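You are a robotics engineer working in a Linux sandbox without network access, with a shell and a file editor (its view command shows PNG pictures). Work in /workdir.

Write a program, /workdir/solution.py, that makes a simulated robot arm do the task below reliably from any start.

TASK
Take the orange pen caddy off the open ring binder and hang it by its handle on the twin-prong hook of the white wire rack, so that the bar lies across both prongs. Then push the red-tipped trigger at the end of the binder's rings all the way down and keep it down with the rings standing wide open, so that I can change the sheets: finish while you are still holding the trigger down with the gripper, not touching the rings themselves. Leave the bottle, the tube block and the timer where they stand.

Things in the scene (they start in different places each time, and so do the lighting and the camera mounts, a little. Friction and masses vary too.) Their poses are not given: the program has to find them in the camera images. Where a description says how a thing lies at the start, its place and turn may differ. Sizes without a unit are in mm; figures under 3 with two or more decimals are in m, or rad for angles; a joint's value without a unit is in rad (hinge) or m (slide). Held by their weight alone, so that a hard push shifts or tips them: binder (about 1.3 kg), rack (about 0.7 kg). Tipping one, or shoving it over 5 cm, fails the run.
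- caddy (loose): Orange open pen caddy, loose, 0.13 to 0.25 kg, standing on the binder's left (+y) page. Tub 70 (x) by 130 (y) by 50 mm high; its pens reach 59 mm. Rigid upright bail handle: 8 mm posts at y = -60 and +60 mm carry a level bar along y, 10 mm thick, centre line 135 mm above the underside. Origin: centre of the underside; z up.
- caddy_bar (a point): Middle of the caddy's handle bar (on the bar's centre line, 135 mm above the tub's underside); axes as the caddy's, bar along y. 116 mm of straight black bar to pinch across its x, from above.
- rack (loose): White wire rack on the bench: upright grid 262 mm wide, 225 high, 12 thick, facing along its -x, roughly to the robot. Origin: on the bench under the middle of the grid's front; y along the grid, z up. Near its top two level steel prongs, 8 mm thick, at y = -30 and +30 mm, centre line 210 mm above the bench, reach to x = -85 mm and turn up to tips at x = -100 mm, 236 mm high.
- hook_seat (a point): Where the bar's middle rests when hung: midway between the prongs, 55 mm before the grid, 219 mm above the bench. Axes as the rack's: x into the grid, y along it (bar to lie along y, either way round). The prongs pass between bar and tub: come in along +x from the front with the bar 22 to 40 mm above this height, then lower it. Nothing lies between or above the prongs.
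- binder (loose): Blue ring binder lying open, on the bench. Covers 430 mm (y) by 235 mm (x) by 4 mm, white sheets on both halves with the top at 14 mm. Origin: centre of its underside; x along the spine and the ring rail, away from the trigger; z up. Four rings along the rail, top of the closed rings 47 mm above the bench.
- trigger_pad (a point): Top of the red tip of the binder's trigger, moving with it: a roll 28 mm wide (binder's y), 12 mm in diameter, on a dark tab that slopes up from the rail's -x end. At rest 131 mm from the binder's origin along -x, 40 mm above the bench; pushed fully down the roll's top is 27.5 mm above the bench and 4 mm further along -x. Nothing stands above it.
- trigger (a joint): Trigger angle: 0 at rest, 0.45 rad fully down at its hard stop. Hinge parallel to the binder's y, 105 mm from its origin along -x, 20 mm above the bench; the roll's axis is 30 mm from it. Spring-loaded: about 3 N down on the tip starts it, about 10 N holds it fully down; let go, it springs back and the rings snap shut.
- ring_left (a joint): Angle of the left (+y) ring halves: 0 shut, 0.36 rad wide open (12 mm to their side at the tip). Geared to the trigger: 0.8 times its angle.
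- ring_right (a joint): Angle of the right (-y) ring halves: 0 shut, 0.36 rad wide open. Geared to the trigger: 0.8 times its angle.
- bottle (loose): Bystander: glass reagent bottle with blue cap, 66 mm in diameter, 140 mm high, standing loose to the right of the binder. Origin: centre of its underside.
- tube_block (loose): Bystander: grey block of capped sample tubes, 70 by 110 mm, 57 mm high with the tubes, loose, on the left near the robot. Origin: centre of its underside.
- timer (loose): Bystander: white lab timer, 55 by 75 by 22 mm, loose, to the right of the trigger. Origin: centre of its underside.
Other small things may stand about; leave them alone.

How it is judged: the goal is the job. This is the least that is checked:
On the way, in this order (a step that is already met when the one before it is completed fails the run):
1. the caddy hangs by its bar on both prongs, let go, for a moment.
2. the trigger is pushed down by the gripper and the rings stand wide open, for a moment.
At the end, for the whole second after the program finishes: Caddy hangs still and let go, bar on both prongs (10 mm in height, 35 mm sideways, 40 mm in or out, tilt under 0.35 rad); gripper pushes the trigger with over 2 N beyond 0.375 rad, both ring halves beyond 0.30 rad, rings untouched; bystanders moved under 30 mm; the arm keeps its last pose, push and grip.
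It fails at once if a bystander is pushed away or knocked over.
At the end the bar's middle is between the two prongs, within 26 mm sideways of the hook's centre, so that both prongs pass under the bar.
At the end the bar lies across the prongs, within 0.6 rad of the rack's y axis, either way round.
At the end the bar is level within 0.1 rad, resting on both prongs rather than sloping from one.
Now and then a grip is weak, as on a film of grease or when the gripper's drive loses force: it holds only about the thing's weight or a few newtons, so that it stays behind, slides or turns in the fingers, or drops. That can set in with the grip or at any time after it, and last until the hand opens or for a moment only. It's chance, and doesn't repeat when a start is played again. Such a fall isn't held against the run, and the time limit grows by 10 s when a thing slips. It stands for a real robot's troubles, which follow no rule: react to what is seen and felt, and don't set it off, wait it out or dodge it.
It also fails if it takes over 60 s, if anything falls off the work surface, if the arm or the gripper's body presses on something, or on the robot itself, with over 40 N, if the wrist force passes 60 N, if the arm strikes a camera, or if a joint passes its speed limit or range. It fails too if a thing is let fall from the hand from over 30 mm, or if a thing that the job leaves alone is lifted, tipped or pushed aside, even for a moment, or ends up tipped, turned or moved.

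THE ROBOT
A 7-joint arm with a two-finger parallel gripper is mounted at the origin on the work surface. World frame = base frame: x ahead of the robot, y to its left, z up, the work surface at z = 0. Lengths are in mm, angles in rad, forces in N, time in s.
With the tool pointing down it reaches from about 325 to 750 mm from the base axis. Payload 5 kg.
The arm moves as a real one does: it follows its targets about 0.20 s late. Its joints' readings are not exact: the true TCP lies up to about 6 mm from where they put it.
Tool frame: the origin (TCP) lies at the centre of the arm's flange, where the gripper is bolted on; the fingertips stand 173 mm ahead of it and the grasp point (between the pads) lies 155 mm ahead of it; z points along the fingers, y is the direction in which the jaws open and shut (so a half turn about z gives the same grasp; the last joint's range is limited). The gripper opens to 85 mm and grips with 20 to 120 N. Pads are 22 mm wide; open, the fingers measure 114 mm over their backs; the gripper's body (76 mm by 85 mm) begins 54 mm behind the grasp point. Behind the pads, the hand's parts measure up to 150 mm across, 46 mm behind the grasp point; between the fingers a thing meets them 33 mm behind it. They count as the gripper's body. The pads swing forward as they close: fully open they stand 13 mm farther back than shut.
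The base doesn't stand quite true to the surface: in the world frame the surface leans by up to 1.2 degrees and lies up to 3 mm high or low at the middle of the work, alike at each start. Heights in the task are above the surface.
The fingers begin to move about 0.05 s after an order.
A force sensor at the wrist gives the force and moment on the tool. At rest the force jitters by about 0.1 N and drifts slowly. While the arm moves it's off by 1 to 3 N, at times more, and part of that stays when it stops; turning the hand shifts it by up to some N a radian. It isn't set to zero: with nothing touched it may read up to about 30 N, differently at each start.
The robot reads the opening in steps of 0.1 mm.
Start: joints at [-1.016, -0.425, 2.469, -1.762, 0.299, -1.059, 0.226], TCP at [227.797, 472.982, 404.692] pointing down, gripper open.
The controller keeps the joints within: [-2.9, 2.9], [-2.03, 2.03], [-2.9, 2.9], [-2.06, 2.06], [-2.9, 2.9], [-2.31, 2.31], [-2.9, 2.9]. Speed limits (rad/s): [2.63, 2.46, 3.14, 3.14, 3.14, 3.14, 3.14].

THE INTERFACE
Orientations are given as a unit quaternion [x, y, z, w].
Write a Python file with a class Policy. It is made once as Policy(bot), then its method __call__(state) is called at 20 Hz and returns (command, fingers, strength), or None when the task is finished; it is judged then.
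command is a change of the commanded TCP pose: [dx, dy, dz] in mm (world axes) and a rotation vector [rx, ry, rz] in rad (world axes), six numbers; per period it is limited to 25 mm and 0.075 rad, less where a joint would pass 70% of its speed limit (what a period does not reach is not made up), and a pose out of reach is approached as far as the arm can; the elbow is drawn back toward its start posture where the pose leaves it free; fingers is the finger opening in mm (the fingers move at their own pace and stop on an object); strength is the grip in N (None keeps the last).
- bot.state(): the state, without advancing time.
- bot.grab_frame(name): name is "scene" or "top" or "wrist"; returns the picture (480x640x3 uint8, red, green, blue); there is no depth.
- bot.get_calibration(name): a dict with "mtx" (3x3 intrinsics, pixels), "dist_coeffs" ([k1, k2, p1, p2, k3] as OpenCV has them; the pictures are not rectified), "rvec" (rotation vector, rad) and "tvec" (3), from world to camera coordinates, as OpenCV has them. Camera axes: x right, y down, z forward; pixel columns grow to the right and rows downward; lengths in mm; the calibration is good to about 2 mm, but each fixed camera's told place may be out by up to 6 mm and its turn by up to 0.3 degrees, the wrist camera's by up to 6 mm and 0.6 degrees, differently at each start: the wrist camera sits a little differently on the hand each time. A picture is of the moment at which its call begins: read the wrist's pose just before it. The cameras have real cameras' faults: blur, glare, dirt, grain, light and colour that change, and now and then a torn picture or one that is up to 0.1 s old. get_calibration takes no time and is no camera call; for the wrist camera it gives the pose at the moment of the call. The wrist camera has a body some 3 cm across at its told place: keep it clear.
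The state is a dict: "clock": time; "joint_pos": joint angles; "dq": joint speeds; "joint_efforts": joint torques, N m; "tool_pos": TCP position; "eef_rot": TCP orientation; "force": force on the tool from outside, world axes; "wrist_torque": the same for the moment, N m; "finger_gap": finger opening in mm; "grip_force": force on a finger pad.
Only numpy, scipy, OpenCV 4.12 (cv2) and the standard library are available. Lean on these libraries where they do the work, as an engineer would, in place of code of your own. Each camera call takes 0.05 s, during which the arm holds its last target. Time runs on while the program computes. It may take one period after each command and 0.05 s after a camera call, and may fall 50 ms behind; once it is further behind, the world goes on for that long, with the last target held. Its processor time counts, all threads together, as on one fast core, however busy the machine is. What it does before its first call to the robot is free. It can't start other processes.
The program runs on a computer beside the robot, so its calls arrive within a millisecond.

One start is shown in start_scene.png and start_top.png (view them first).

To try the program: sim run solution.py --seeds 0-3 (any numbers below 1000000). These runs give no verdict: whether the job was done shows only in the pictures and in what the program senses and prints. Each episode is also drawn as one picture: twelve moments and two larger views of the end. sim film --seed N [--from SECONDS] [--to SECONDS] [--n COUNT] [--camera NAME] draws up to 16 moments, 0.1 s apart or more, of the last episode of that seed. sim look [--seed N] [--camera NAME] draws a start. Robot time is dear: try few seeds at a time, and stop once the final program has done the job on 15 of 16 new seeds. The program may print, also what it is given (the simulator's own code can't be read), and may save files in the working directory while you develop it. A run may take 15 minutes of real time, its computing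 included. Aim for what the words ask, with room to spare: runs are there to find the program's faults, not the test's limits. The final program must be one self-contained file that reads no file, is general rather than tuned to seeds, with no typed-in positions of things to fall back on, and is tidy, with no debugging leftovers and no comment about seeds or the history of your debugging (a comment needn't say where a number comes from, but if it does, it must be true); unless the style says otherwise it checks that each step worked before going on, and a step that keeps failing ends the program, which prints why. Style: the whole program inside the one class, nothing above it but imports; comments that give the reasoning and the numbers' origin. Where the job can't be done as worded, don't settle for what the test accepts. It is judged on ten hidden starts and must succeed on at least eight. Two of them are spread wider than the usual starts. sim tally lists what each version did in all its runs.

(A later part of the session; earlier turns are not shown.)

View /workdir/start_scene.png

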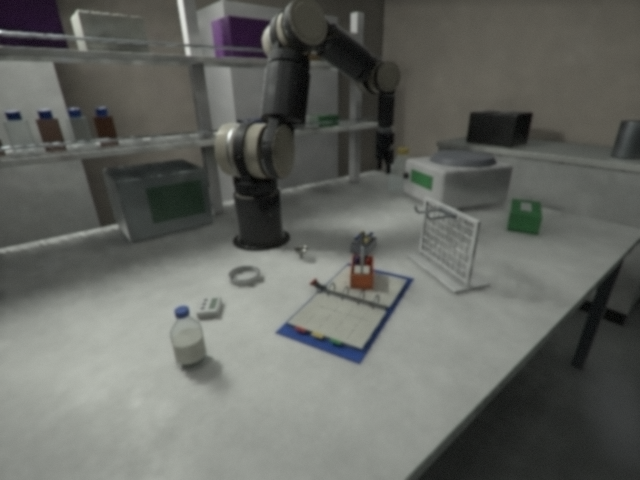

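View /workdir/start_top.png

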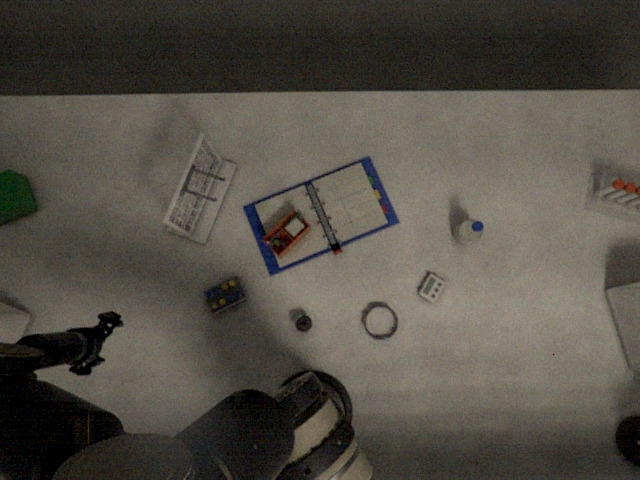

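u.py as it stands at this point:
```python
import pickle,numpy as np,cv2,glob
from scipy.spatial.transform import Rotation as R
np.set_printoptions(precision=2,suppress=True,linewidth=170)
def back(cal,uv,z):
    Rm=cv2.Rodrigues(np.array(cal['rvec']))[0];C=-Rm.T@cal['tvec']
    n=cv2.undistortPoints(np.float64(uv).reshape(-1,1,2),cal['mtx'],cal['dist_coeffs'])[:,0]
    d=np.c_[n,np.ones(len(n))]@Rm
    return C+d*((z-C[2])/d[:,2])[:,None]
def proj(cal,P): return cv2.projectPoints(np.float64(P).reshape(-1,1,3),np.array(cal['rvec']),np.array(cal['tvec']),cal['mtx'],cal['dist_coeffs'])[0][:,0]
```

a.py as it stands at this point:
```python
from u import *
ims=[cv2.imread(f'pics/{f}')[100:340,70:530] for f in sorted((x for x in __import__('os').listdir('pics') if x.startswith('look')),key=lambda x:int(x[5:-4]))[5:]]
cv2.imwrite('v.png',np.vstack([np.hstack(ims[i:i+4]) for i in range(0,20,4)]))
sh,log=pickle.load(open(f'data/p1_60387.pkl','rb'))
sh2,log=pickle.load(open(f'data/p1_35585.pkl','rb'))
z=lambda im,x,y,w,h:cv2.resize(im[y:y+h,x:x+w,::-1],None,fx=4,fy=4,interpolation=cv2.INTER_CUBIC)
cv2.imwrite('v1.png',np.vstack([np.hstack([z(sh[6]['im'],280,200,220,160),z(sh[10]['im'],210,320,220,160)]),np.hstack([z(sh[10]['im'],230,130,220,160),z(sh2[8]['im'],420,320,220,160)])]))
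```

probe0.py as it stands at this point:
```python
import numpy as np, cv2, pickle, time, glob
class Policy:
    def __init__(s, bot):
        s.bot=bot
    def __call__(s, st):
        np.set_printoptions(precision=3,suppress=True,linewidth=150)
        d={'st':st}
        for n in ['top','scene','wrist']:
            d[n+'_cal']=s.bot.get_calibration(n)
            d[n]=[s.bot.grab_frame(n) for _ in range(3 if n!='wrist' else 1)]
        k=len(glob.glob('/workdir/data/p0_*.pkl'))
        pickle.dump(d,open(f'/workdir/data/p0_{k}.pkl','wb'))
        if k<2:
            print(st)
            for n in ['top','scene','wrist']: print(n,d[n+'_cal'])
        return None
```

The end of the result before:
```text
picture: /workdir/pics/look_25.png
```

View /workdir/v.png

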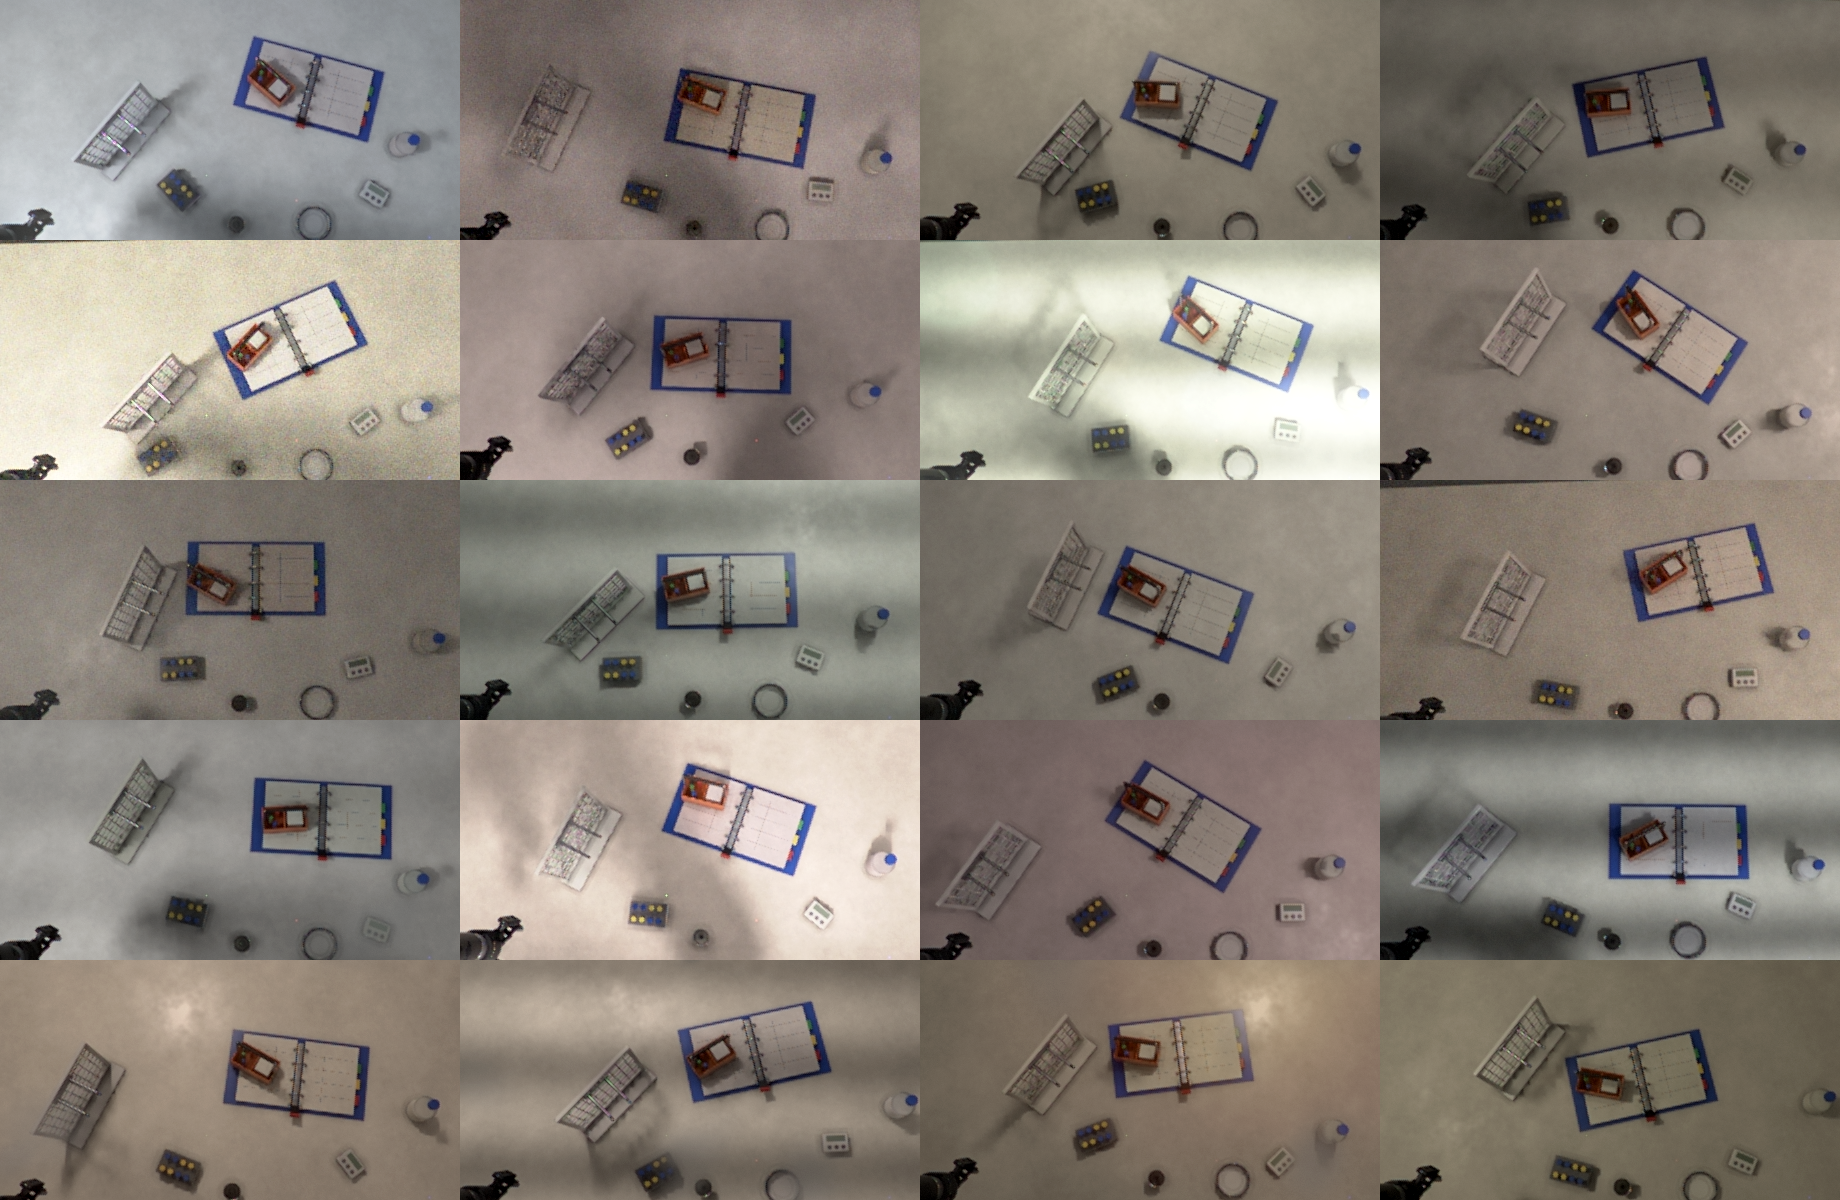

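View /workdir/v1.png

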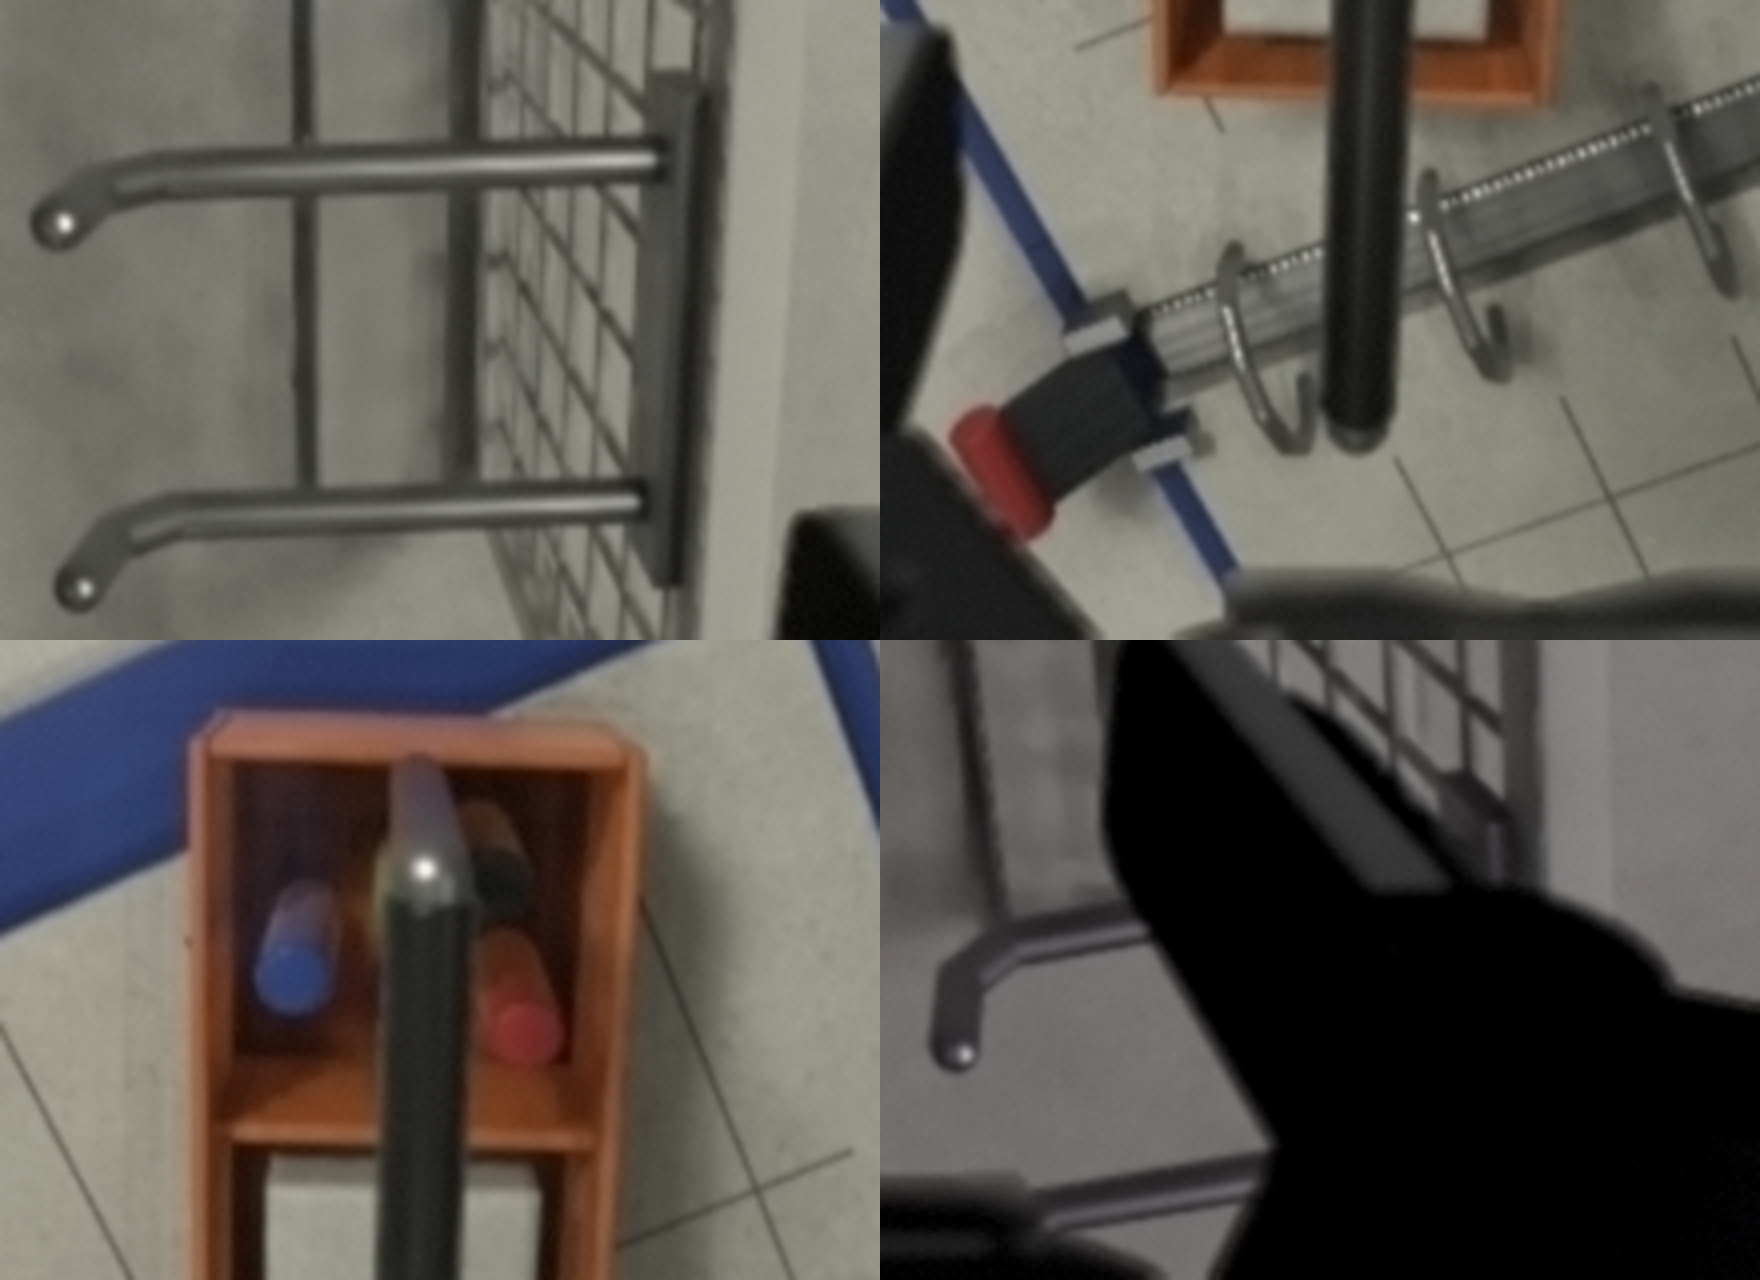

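```bash
cd /workdir; cat > solution.py <<'E'
import itertools

import cv2
import numpy as np
from scipy.optimize import minimize
from scipy.spatial.transform import Rotation


class Policy:
    """Hang the pen caddy on the rack, then hold the binder's trigger down."""

    class Failure(Exception):
        """A step did not work; the message says why."""

    def __init__(self, bot):
        cv2.setNumThreads(1)
        self.bot = bot
        self.mount_error = np.zeros(3)

    # ------------------------------------------------------------------ geometry

    @staticmethod
    def pose(xyz=(0, 0, 0), yaw=0.0):
        """4x4 pose of an upright thing."""
        c, s = np.cos(yaw), np.sin(yaw)
        return np.array([[c, -s, 0, xyz[0]], [s, c, 0, xyz[1]], [0, 0, 1, xyz[2]], [0, 0, 0, 1.0]])

    @staticmethod
    def at(pose, point):
        return pose[:3, :3] @ point + pose[:3, 3]

    @staticmethod
    def yaw_of(pose):
        return np.arctan2(pose[1, 0], pose[0, 0])

    @staticmethod
    def tool_pose(state):
        pose = np.eye(4)
        pose[:3, :3] = Rotation.from_quat(state["eef_rot"]).as_matrix()
        pose[:3, 3] = state["tool_pos"]
        return pose

    # ------------------------------------------------------------------ pictures

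    def take_view(self, name, frames=3):
        """A rectified, white-balanced picture with its projection. The arm must be at rest."""
        tool = self.tool_pose(self.bot.state())
        cal = self.bot.get_calibration(name)
        shots = [self.bot.grab_frame(name) for _ in range(frames)]
        image = np.mean(shots, axis=0, dtype=np.float32)
        image = cv2.undistort(image, cal["mtx"], cal["dist_coeffs"])
        image /= np.maximum(np.median(image[120:320:4, 80:560:4], axis=(0, 1)), 1)
        rot = cv2.Rodrigues(np.asarray(cal["rvec"], float))[0]
        eye = -rot.T @ cal["tvec"]
        if name == "wrist":
            eye = eye + tool[:3, :3] @ self.mount_error
        return {"image": image, "eye": eye, "tool": tool, "focal": cal["mtx"][0][0], "maps": {},
                "project": cal["mtx"] @ rot @ np.c_[np.eye(3), -eye]}

    @staticmethod
    def cue_map(view, cue, blur):
        if (cue, blur) not in view["maps"]:
            r, g, b = cv2.split(cv2.GaussianBlur(view["image"], (0, 0), 0.7))
            grey = (r + g + b) / 3
            if cue == "dark":
                value = -grey
            elif cue == "warm":
                value = np.clip((r - np.maximum(g, b)) / (grey + 0.3), 0, 0.4)
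            elif cue == "blue":
                value = np.clip((b - np.maximum(r, g)) / (grey + 0.3), 0, 0.4)
            else:
                smooth = cv2.GaussianBlur(grey, (0, 0), 1.5)
                value = np.minimum(np.abs(grey - smooth) / (smooth + 0.2), 0.03) * 8
            view["maps"][cue, blur] = cv2.GaussianBlur(value, (0, 0), blur)
        return view["maps"][cue, blur]

    # -------------------------------------------------------------------- models

    @staticmethod
    def edge(eye, a, b, count, inside=None, radius=0.0):
        a, b = np.array(a, float), np.array(b, float)
        points = a + np.outer((np.arange(count) + 0.5) / count, b - a)
        normals = np.cross(b - a, points - eye)
        normals /= np.linalg.norm(normals, axis=1, keepdims=True)
        if radius:
            normals = np.r_[normals, -normals]
            return np.c_[np.r_[points, points] + radius * normals, normals]
        if inside is not None and normals[0] @ (inside - a) > 0:
            normals = -normals
        return np.c_[points, normals]

    def loop(self, eye, corners, spacing):
        corners = np.array(corners, float)
        return np.vstack([self.edge(eye, a, b, max(2, int(np.linalg.norm(b - a) / spacing)), corners.mean(0))
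                          for a, b in zip(corners, np.roll(corners, 1, axis=0))])

    def box(self, eye, low, high, spacing):
        corners = np.array(list(itertools.product(*zip(low, high))), float)
        ahead = corners.mean(0) - eye
        rays = (corners - eye) / ((corners - eye) @ ahead)[:, None]
        flat = rays @ np.linalg.svd(ahead[None])[2][1:].T
        hull = cv2.convexHull(np.float32(flat / np.abs(flat).max()), returnPoints=False)
        return self.loop(eye, corners[hull.ravel()], spacing)

    def binder_model(self, eye):
        cover = self.loop(eye, [(-117.5, -215, 4), (117.5, -215, 4), (117.5, 215, 4), (-117.5, 215, 4)], 25)
        return [("blue", True, cover)]

    def tub_model(self, eye):
        return [("warm", True, self.box(eye, (-35, -65, 0), (35, 65, 50), 6))]

    def caddy_model(self, eye):
        return self.tub_model(eye) + [("dark", True, self.edge(eye, (0, -56, 135), (0, 56, 135), 20, radius=5))]

    def rack_model(self, eye):
        grid = self.loop(eye, [(0, -125, 10), (0, 125, 10), (0, 125, 220), (0, -125, 220)], 40)
        lines = [((12, -131, 225), (12, 131, 225), 8), ((0, -131, 213), (0, 131, 213), 8),
                 ((-46, -134, 3), (-46, 134, 3), 8)]
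        for side in (-1, 1):
            lines += [((-46, 134 * side, 3), (0, 134 * side, 3), 2), ((6, 131 * side, 10), (6, 131 * side, 225), 3)]
        edges = [self.edge(eye, *line) for line in lines]
        edges += [self.edge(eye, (-10, y, 210), (-90, y, 210), 3, radius=5) for y in (-30, 30)]
        return [("mesh", True, grid), ("dark", False, np.vstack(edges))]

    def hook_model(self, eye):
        rods = []
        for y in (-30, 30):
            tip = np.array([-100.0, y, 236])
            rods += [self.edge(eye, (-8, y, 210), (-85, y, 210), 14, radius=4),
                     self.edge(eye, (-95, y, 218), tip, 4, radius=4)]
            sight = (tip - eye) / np.linalg.norm(tip - eye)
            for turn in np.linspace(-1, 1, 7):
                out = np.cross(sight, np.cross([-np.cos(turn), np.sin(turn), 0], sight))
                out /= np.linalg.norm(out)
                rods.append([np.r_[tip + 4 * out, out]])
        rail = [self.edge(eye, (x, -131, 225), (x, 131, 225), 16) for x in (0, 12)]
        return [("dark", True, np.vstack(rods)), ("dark", False, np.vstack(rail))]

    def roll_model(self, eye):
        sides = self.edge(eye, (0, -13, 0), (0, 13, 0), 10, radius=6)
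        ends = [self.edge(eye, (-4, y, 0), (4, y, 0), 6, np.zeros(3)) for y in (-14, 14)]
        return [("warm", True, np.vstack([sides] + ends))]

    def pads_model(self, eye):
        edges = []
        for y in (-42.6, 42.6):
            inside = np.array([0, y * 1.05, 145])
            edges += [self.edge(eye, (-9, y, 160), (9, y, 160), 10, inside),
                      self.edge(eye, (-11, y, 158), (-11, y, 135), 10, inside),
                      self.edge(eye, (11, y * 1.02, 160), (11, y * 1.14, 160), 8, inside)]
        return [("dark", True, np.vstack(edges))]

    # ------------------------------------------------------------------- fitting

    def contrast(self, view, parts, poses, blur):
        reach = blur * np.linalg.norm(poses[:, :3, 3].mean(0) - view["eye"]) / view["focal"]
        project = np.float32(view["project"] @ poses)
        steps = []
        for cue, signed, edge in parts:
            points = np.r_[edge[:, :3] - reach * edge[:, 3:], edge[:, :3] + reach * edge[:, 3:]]
            u, v, w = (project.reshape(-1, 4) @ np.float32(np.c_[points, np.ones(len(points))].T)
                       ).reshape(len(poses), 3, -1).transpose(1, 0, 2)
            value = cv2.remap(self.cue_map(view, cue, blur), u / w, v / w, cv2.INTER_LINEAR, borderValue=np.nan)
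            step = np.nan_to_num(value[:, :len(edge)] - value[:, len(edge):])
            steps.append(step if signed else np.abs(step))
        return np.hstack(steps)

    def score(self, view, parts, poses, blur):
        step = self.contrast(view, parts, poses, blur)
        return (step / np.sqrt(np.abs(step) + 0.03)).mean(axis=1)

    def outline(self, view, model, pose):
        return model(self.at(np.linalg.inv(pose), view["eye"]))

    def refine(self, view, model, pose, free, blurs):
        axes = ["x y z roll pitch yaw".split().index(name) for name in free.split()]
        for blur in blurs:
            parts = self.outline(view, model, pose)
            unit = blur * np.linalg.norm(pose[:3, 3] - view["eye"]) / view["focal"]
            pivot = np.vstack([part[2] for part in parts])[:, :3].mean(0)

            def moved(x):
                change = np.zeros(6)
                change[axes] = x * unit
                shift = np.eye(4)
                shift[:3, :3] = cv2.Rodrigues(change[3:] / 60)[0]
                shift[:3, 3] = change[:3] + pivot - shift[:3, :3] @ pivot
                return pose @ shift

            simplex = np.r_[np.zeros((1, len(axes))), np.eye(len(axes))]
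            best = minimize(lambda x: -self.score(view, parts, moved(x)[None], blur)[0], simplex[0],
                            method="Nelder-Mead",
                            options={"initial_simplex": simplex, "xatol": 0.1, "fatol": 1e-3, "maxfev": 200})
            pose = moved(best.x)
        return pose

    def find(self, view, model, starts, shifts, free, blurs, tries=3):
        found = []
        for start in starts:
            poses = np.repeat(start[None], len(shifts), axis=0)
            poses[:, :3, 3] += shifts
            scores = self.score(view, self.outline(view, model, start), poses, blurs[0])
            found.append((scores.max(), poses[scores.argmax()]))
        found.sort(key=lambda item: -item[0])
        fits = []
        for _, pose in found[:tries]:
            pose = self.refine(view, model, pose, free, blurs)
            parts = self.outline(view, model, pose)
            seen = (self.contrast(view, parts, pose[None], blurs[-1]) > 0.03).mean()
            fits.append((self.score(view, parts, pose[None], blurs[-1])[0], pose, seen))
        self.dbg = max(fits, key=lambda fit: fit[0])[0]
        return max(fits, key=lambda fit: fit[0])[1:]

    @staticmethod
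    def lattice(half, step, heights=(0,)):
        ticks = np.arange(-half, half + 1e-6, step)
        return np.array(list(itertools.product(ticks, ticks, heights)), float)

    def workspace(self, step):
        spots = self.lattice(900, step)
        radius = np.linalg.norm(spots, axis=1)
        return spots[(radius > 325) & (radius < 850) & (spots[:, 0] > 200)]

    def find_binder(self, view):
        middle = np.array([500, 0, 0])
        starts = [self.pose(middle, yaw) for yaw in np.arange(-1.2, 1.21, 0.1)]
        return self.find(view, self.binder_model, starts, self.workspace(18) - middle, "x y yaw", (3, 1.5, 1))

    def find_rack(self, view):
        spots = self.workspace(16)
        fits = []
        mesh = self.cue_map(view, "mesh", 8)
        u, v, w = view["project"] @ np.c_[spots + (0, 0, 110), np.ones(len(spots))].T
        spots = spots[mesh[np.clip(v / w, 0, 479).astype(int), np.clip(u / w, 0, 639).astype(int)] > -1]
        middle = np.array([500, 300, 0])
        starts = [self.pose(middle, yaw) for yaw in np.arange(-0.3, 1.9, 0.12)]
        return self.find(view, self.rack_model, starts, spots - middle, "x y yaw", (2.5, 1.5, 1))
E
cat > off.py <<'E'
from u import *
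import time,importlib,solution
class Bot:
    def __init__(s,shots): s.shots=shots;s.i=0
    def state(s): return s.shots[0]['st']
    def get_calibration(s,n): return s.shots[0]['cal']
    def grab_frame(s,n): s.i+=1;return s.shots[s.i%len(s.shots)]['im']
def view(p,shots,n=3):
    p.bot=Bot(shots);return p.take_view(shots[0]['cam'],n)
def draw(p,v,items,im=None,s=1):
    im=cv2.resize(np.clip(v['image'][:,:,::-1]*140,0,255).astype(np.uint8),None,fx=s,fy=s,interpolation=cv2.INTER_CUBIC)
    for model,pose in items:
        for cue,sg,e in p.outline(v,model,pose):
            q=v['project']@pose@np.c_[e[:,:3],np.ones(len(e))].T
            for a,b in (q[:2]/q[2]).T: cv2.circle(im,(int(round((a+.5)*s-.5)),int(round((b+.5)*s-.5))),1,(0,255,0) if sg else (255,0,255),-1)
    return im
def tops():
    out=[]
    for k in range(2):
        d=pickle.load(open(f'data/p0_{k}.pkl','rb'));out.append([dict(cam='top',st=d['st'],cal=d['top_cal'],im=i) for i in d['top']])
    for f in glob.glob('data/p1_*'): out.append(pickle.load(open(f,'rb'))[0][:3])
    for k in range(6,26): out.append([dict(out[1][0],im=cv2.imread(f'pics/look_{k}.png')[:,:,::-1].copy())])
    out.append([dict(out[1][0],im=cv2.imread(f'start_top.png')[:,:,::-1].copy())])
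    return out
def sheet(ims,n,f):
    ims=list(ims)
    while len(ims)%n: ims.append(0*ims[0])
    cv2.imwrite(f,np.vstack([np.hstack(ims[i:i+n]) for i in range(0,len(ims),n)]))
E
cat > a.py <<'E'
from off import *
p=solution.Policy(None);ims=[]
for sh in tops():
    t=time.time();v=view(p,sh);b,sb=p.find_binder(v);t1=time.time();r,sr=p.find_rack(v);t2=time.time();sc=p.dbg
    c,s=p.find(v,p.tub_model,[b@p.pose((0,110,14),y) for y in np.arange(-1.6,1.6,.2)],p.lattice(130,10),'x y yaw',(2,1))
    print(b[:2,3],'%.2f %.2f'%(p.yaw_of(b),sb),r[:2,3],'%.2f %.2f %.2f'%(p.yaw_of(r),sr,sc),c[:2,3],'%.2f %.2f'%(p.yaw_of(c),s),np.array([t1-t,t2-t1,time.time()-t2]),p.at(np.linalg.inv(r),c[:3,3]))
    ims.append(draw(p,v,[(p.binder_model,b),(p.rack_model,r),(p.tub_model,c)])[110:310,80:470])
sheet(ims,5,'v.png')
E
OMP_NUM_THREADS=1 python3 a.py
```

View /workdir/v.png

```text
[624.02  35.64] 0.07 0.98 [250.33 552.73] 0.06 0.46 0.21 [602.92 150.96] -0.04 0.97 [0.16 0.25 0.06] [ 326.09 -423.57   14.  ]
[650.81 -96.92] -0.30 0.92 [235.32 601.09] 0.61 0.50 0.21 [707.98  19.13] -0.04 0.99 [0.19 0.23 0.06] [  55.91 -747.63   14.  ]
[ 679.15 -104.84] -0.24 0.96 [555.38 402.72] 0.88 0.75 0.27 [715.51  15.57] -0.69 1.00 [0.14 0.2  0.06] [-197.55 -369.47   14.  ]
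[ 585.65 -185.73] -0.36 0.87 [ 578.29 -100.29] 2.01 0.62 0.20 [634.26 -78.88] -0.70 1.00 [0.12 0.18 0.06] [ -4.12 -59.79  14.  ]
[ 626.99 -183.76] -0.30 0.98 [227.63 589.26] 0.65 0.50 0.19 [635.09 -61.13] -0.66 1.00 [0.13 0.18 0.06] [ -72.18 -764.09   14.  ]
[ 678.41 -207.99] -0.29 0.98 [526.76 331.02] 0.97 0.74 0.22 [679.74 -90.63] -0.75 0.96 [0.12 0.19 0.06] [-262.56 -363.67   14.  ]
[ 585.41 -116.64] -0.21 0.90 [249.27 542.74] 0.07 0.56 0.21 [643.79  -3.52] -0.40 1.00 [0.13 0.18 0.06] [ 356.9  -571.55   14.  ]
[ 611.51 -113.29] -0.40 0.96 [640.97 -23.99] 0.11 0.50 0.19 [646.36  10.51] -0.02 1.00 [0.13 0.17 0.06] [ 9.3  33.65 14.  ]
[622.67 -78.48] 0.21 0.96 [651.59  11.98] 0.21 0.49 0.19 [623.14  38.54] 0.07 1.00 [0.12 0.18 0.06] [-22.43  31.81  14.  ]
[ 646.43 -146.67] 0.42 0.98 [638.82 -54.93] 0.76 0.62 0.19 [607.29 -25.83] 0.84 1.00 [0.13 0.18 0.06] [-2.72 42.82 14.  ]
[595.64 -59.21] -0.04 0.98 [276.46 594.76] 0.62 0.49 0.22 [598.29  48.03] 0.29 1.00 [0.12 0.19 0.06] [ -53.06 -632.2    14.  ]
[ 663.99 -230.31] -0.40 0.96 [236.29 554.36] 0.62 0.46 0.17 [ 691.39 -102.96] -0.83 0.97 [0.13 0.19 0.06] [  -9.93 -799.43   14.  ]
[ 655.91 -146.23] -0.60 0.98 [654.55 -80.37] 1.83 0.59 0.19 [707.74 -48.16] -1.01 1.00 [0.13 0.17 0.06] [ 17.58 -59.65  14.  ]
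[647.25 -41.5 ] -0.01 0.96 [236.82 569.15] 0.65 0.44 0.19 [616.9   87.42] -0.54 1.00 [0.13 0.22 0.06] [  12.97 -613.47   14.  ]
[608.58 -74.32] 0.01 0.98 [615.84  13.93] 0.23 0.51 0.19 [615.05  45.96] 0.23 1.00 [0.13 0.19 0.06] [ 6.67 31.33 14.  ]
[567.83 -41.23] -0.38 0.98 [592.59 110.31] 1.30 0.47 0.17 [609.8   57.88] -0.57 1.00 [0.13 0.19 0.06] [-45.84 -30.72  14.  ]
[ 668.28 -233.34] 0.21 0.98 [ 647.57 -124.87] 0.55 0.66 0.21 [ 652.36 -123.67] 0.56 1.00 [0.13 0.18 0.06] [ 4.72 -1.47 14.  ]
[ 646.86 -245.78] -0.06 0.98 [270.18 518.53] 0.11 0.56 0.23 [ 632.16 -129.04] 0.07 1.00 [0.13 0.18 0.06] [ 291.71 -682.12   14.  ]
[ 645.83 -114.03] -0.34 0.98 [278.15 566.6 ] 0.58 0.54 0.19 [715.14 -12.2 ] -0.23 0.96 [0.13 0.18 0.06] [  50.04 -723.51   14.  ]
[627.58 -62.15] -0.56 0.92 [596.82  25.03] 1.74 0.57 0.18 [678.49  49.35] -0.54 1.00 [0.12 0.19 0.06] [ 10.21 -84.6   14.  ]
[ 574.36 -170.72] -0.01 1.00 [593.29 -76.65] 0.31 0.62 0.19 [568.45 -64.71] 0.48 1.00 [0.12 0.19 0.06] [-20.08  18.87  14.  ]
[ 595.16 -167.43] -0.13 0.96 [208.17 601.8 ] 0.68 0.53 0.19 [618.95 -41.52] -0.53 1.00 [0.14 0.18 0.06] [ -81.75 -758.9    14.  ]
[ 670.75 -159.23] 0.22 0.98 [232.36 568.27] 0.62 0.53 0.21 [638.5  -30.63] 0.58 1.00 [0.13 0.21 0.06] [ -14.99 -723.47   14.  ]
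[664.56 -54.77] 0.12 0.88 [618.92  28.45] -0.36 0.66 0.21 [657.42  72.36] -0.19 1.00 [0.13 0.18 0.06] [20.65 54.63 14.  ]
[581.05 -56.97] 0.22 0.98 [517.9   26.75] -0.29 0.59 0.18 [557.71  61.22] -0.22 1.00 [0.12 0.19 0.06] [28.36 44.38 14.  ]
[595.67 -26.17] 0.39 0.98 [556.27  79.62] 0.82 0.50 0.19 [529.02  72.59] 0.78 0.97 [0.13 0.19 0.07] [-23.73  15.12  14.  ]
```

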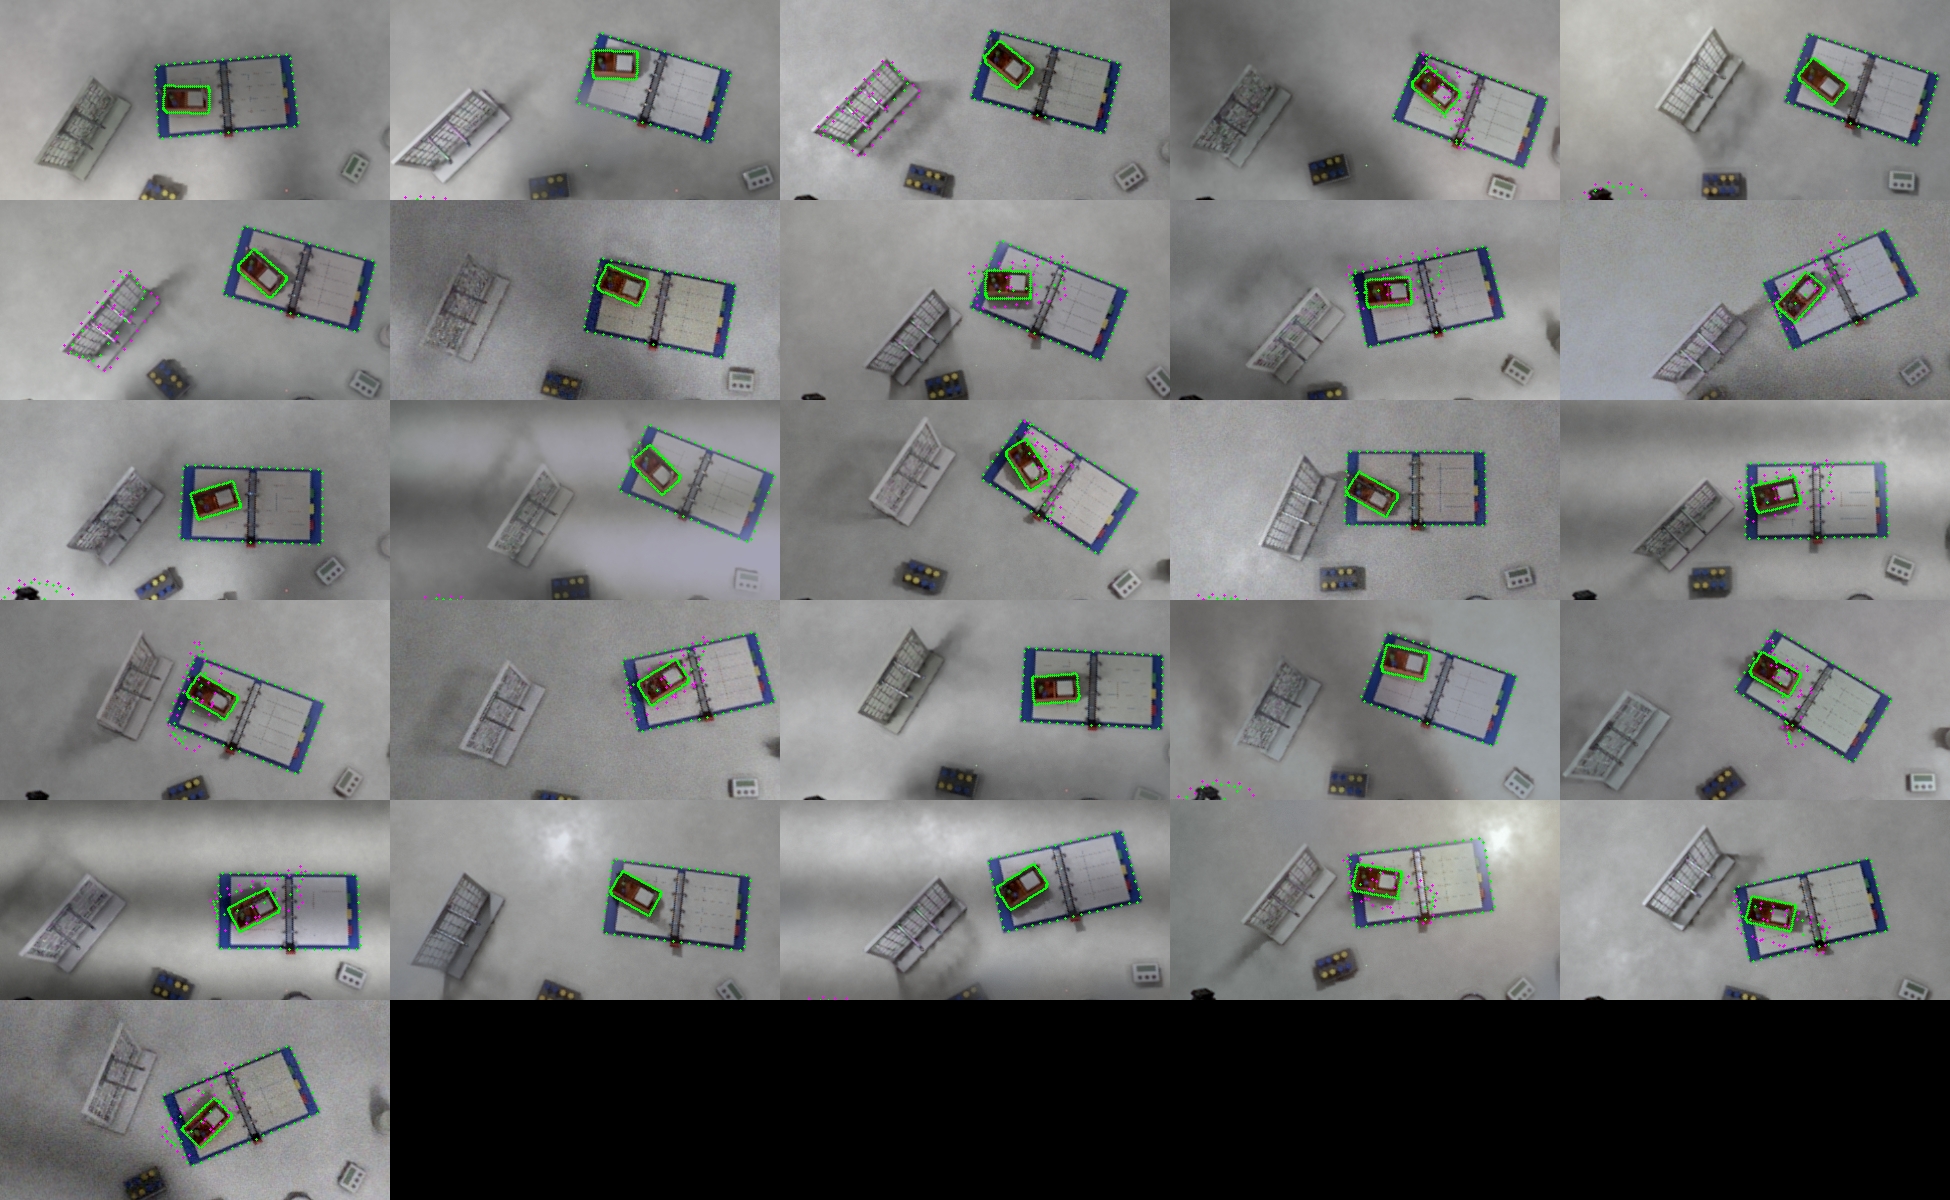

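```bash
cd /workdir; python3 - <<'E'
s=open('solution.py').read()
i=s.index('    def find_rack')
s=s[:i]+'''    def find_rack(self, view, binder):
        grey = cv2.GaussianBlur(view["image"].mean(axis=2), (0, 0), 2)
        bench = cv2.medianBlur(np.uint8(np.clip(grey * 100, 0, 255)), 101) / 100
        other = np.uint8((grey < 0.55 * bench) | (grey < 0.25))
        other = cv2.dilate(cv2.morphologyEx(other, cv2.MORPH_OPEN, np.ones((5, 5))), np.ones((13, 13)))
        corners = np.array([(-135, -230, 0, 1), (135, -230, 0, 1), (135, 230, 0, 1), (-135, 230, 0, 1)])
        u, v, w = view["project"] @ binder @ corners.T
        cv2.fillConvexPoly(other, np.int32(np.c_[u / w, v / w]), 1)
        view = dict(view, maps={}, ignore=other > 0)
        spots = self.workspace(12)
        middle = spots[spots[:, 1] > 0].mean(0)
        starts = [self.pose(middle, yaw) for yaw in np.arange(-0.3, 1.9, 0.1)]
        return self.find(view, self.rack_model, starts, spots - middle, "x y yaw", (2, 1.3), 4)
'''
s=s.replace('''            view["maps"][cue, blur] = cv2.GaussianBlur(value, (0, 0), blur)
''','''            value = cv2.GaussianBlur(value, (0, 0), blur)
            if "ignore" in view:
                value[view["ignore"]] = np.nan
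            view["maps"][cue, blur] = value
''')
open('solution.py','w').write(s)
E
sed -i 's/find_rack(v)/find_rack(v,b)/' a.py; OMP_NUM_THREADS=1 python3 a.py
```

View /workdir/v.png

```text
[624.02  35.64] 0.07 0.98 [506.98 436.7 ] 1.05 0.82 0.23 [602.92 150.96] -0.04 0.97 [0.2  0.52 0.09] [-199.32 -226.11   14.  ]
[650.81 -96.92] -0.30 0.92 [489.62 464.28] 0.82 0.76 0.28 [707.98  19.13] -0.04 0.99 [0.18 0.46 0.09] [-177.76 -462.86   14.  ]
[ 679.15 -104.84] -0.24 0.96 [555.42 402.31] 0.88 0.65 0.28 [715.51  15.57] -0.69 1.00 [0.19 0.46 0.06] [-196.47 -369.6    14.  ]
[ 585.65 -185.73] -0.36 0.87 [533.24 483.81] 1.01 0.75 0.21 [634.26 -78.88] -0.70 1.00 [0.13 0.55 0.09] [-422.55 -385.07   14.  ]
[ 626.99 -183.76] -0.30 0.98 [606.24 291.78] 1.03 0.79 0.27 [635.09 -61.13] -0.66 1.00 [0.19 0.56 0.1 ] [-288.53 -205.26   14.  ]
[ 678.41 -207.99] -0.29 0.98 [515.96 325.5 ] 0.93 0.76 0.24 [679.74 -90.63] -0.75 0.96 [0.38 0.58 0.08] [-236.01 -379.86   14.  ]
[ 585.41 -116.64] -0.21 0.90 [559.82 441.17] 1.16 0.71 0.19 [643.79  -3.52] -0.40 1.00 [0.17 0.6  0.09] [-374.07 -254.71   14.  ]
[ 611.51 -113.29] -0.40 0.96 [474.73 262.91] 0.89 0.74 0.25 [646.36  10.51] -0.02 1.00 [0.2  0.52 0.09] [ -89.07 -291.94   14.  ]
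[622.67 -78.48] 0.21 0.96 [482.75 286.45] 0.88 0.81 0.24 [623.14  38.54] 0.07 1.00 [0.13 0.34 0.06] [-102.79 -265.71   14.  ]
[ 646.43 -146.67] 0.42 0.98 [452.97 258.68] 0.84 0.69 0.22 [607.29 -25.83] 0.84 1.00 [0.12 0.33 0.06] [-110.34 -304.29   14.  ]
[595.64 -59.21] -0.04 0.98 [533.5  318.46] 0.94 0.81 0.23 [598.29  48.03] 0.29 1.00 [0.13 0.42 0.08] [-179.82 -212.12   14.  ]
[ 663.99 -230.31] -0.40 0.96 [535.54 255.05] 1.05 0.69 0.19 [ 691.39 -102.96] -0.83 0.97 [0.14 0.34 0.07] [-231.44 -314.47   14.  ]
[ 655.91 -146.23] -0.60 0.98 [662.98 282.71] 1.04 0.78 0.24 [707.74 -48.16] -1.01 1.00 [0.14 0.35 0.09] [-263.14 -205.51   14.  ]
[647.25 -41.5 ] -0.01 0.96 [554.57 299.97] 1.20 0.71 0.23 [616.9   87.42] -0.54 1.00 [0.17 0.36 0.06] [-175.52 -135.1    14.  ]
[608.58 -74.32] 0.01 0.98 [511.5  303.39] 0.81 0.72 0.20 [615.05  45.96] 0.23 1.00 [0.14 0.43 0.06] [-115.98 -252.08   14.  ]
[567.83 -41.23] -0.38 0.98 [618.4  274.52] 1.19 0.79 0.21 [609.8   57.88] -0.57 1.00 [0.13 0.34 0.07] [-204.17  -72.97   14.  ]
[ 668.28 -233.34] 0.21 0.98 [538.52 334.52] 1.16 0.75 0.25 [ 652.36 -123.67] 0.56 1.00 [0.13 0.38 0.06] [-374.88 -286.97   14.  ]
[ 646.86 -245.78] -0.06 0.98 [629.51 311.11] 1.04 0.66 0.22 [ 632.16 -129.04] 0.07 1.00 [0.13 0.33 0.06] [-377.82 -225.82   14.  ]
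[ 645.83 -114.03] -0.34 0.98 [555.79 352.56] 1.11 0.68 0.21 [715.14 -12.2 ] -0.23 0.96 [0.13 0.39 0.06] [-256.8  -304.14   14.  ]
[627.58 -62.15] -0.56 0.92 [471.3  477.54] 0.99 0.75 0.24 [678.49  49.35] -0.54 1.00 [0.13 0.38 0.06] [-243.13 -408.85   14.  ]
[ 574.36 -170.72] -0.01 1.00 [514.48 432.72] 0.92 0.75 0.22 [568.45 -64.71] 0.48 1.00 [0.13 0.38 0.06] [-364.28 -343.     14.  ]
[ 595.16 -167.43] -0.13 0.96 [503.48 444.74] 1.13 0.63 0.20 [618.95 -41.52] -0.53 1.00 [0.13 0.36 0.06] [-389.28 -313.44   14.  ]
[ 670.75 -159.23] 0.22 0.98 [507.57 256.8 ] 0.82 0.62 0.24 [638.5  -30.63] 0.58 1.00 [0.12 0.39 0.06] [-121.36 -291.61   14.  ]
[664.56 -54.77] 0.12 0.88 [601.75 316.62] 0.96 0.79 0.22 [657.42  72.36] -0.19 1.00 [0.13 0.35 0.06] [-168.06 -185.79   14.  ]
[581.05 -56.97] 0.22 0.98 [646.59 292.78] 0.94 0.71 0.26 [557.71  61.22] -0.22 1.00 [0.13 0.35 0.06] [-239.3   -65.22   14.  ]
[595.67 -26.17] 0.39 0.98 [641.76 322.3 ] 1.23 0.78 0.23 [529.02  72.59] 0.78 0.97 [0.13 0.37 0.07] [-273.11   21.85   14.  ]
```

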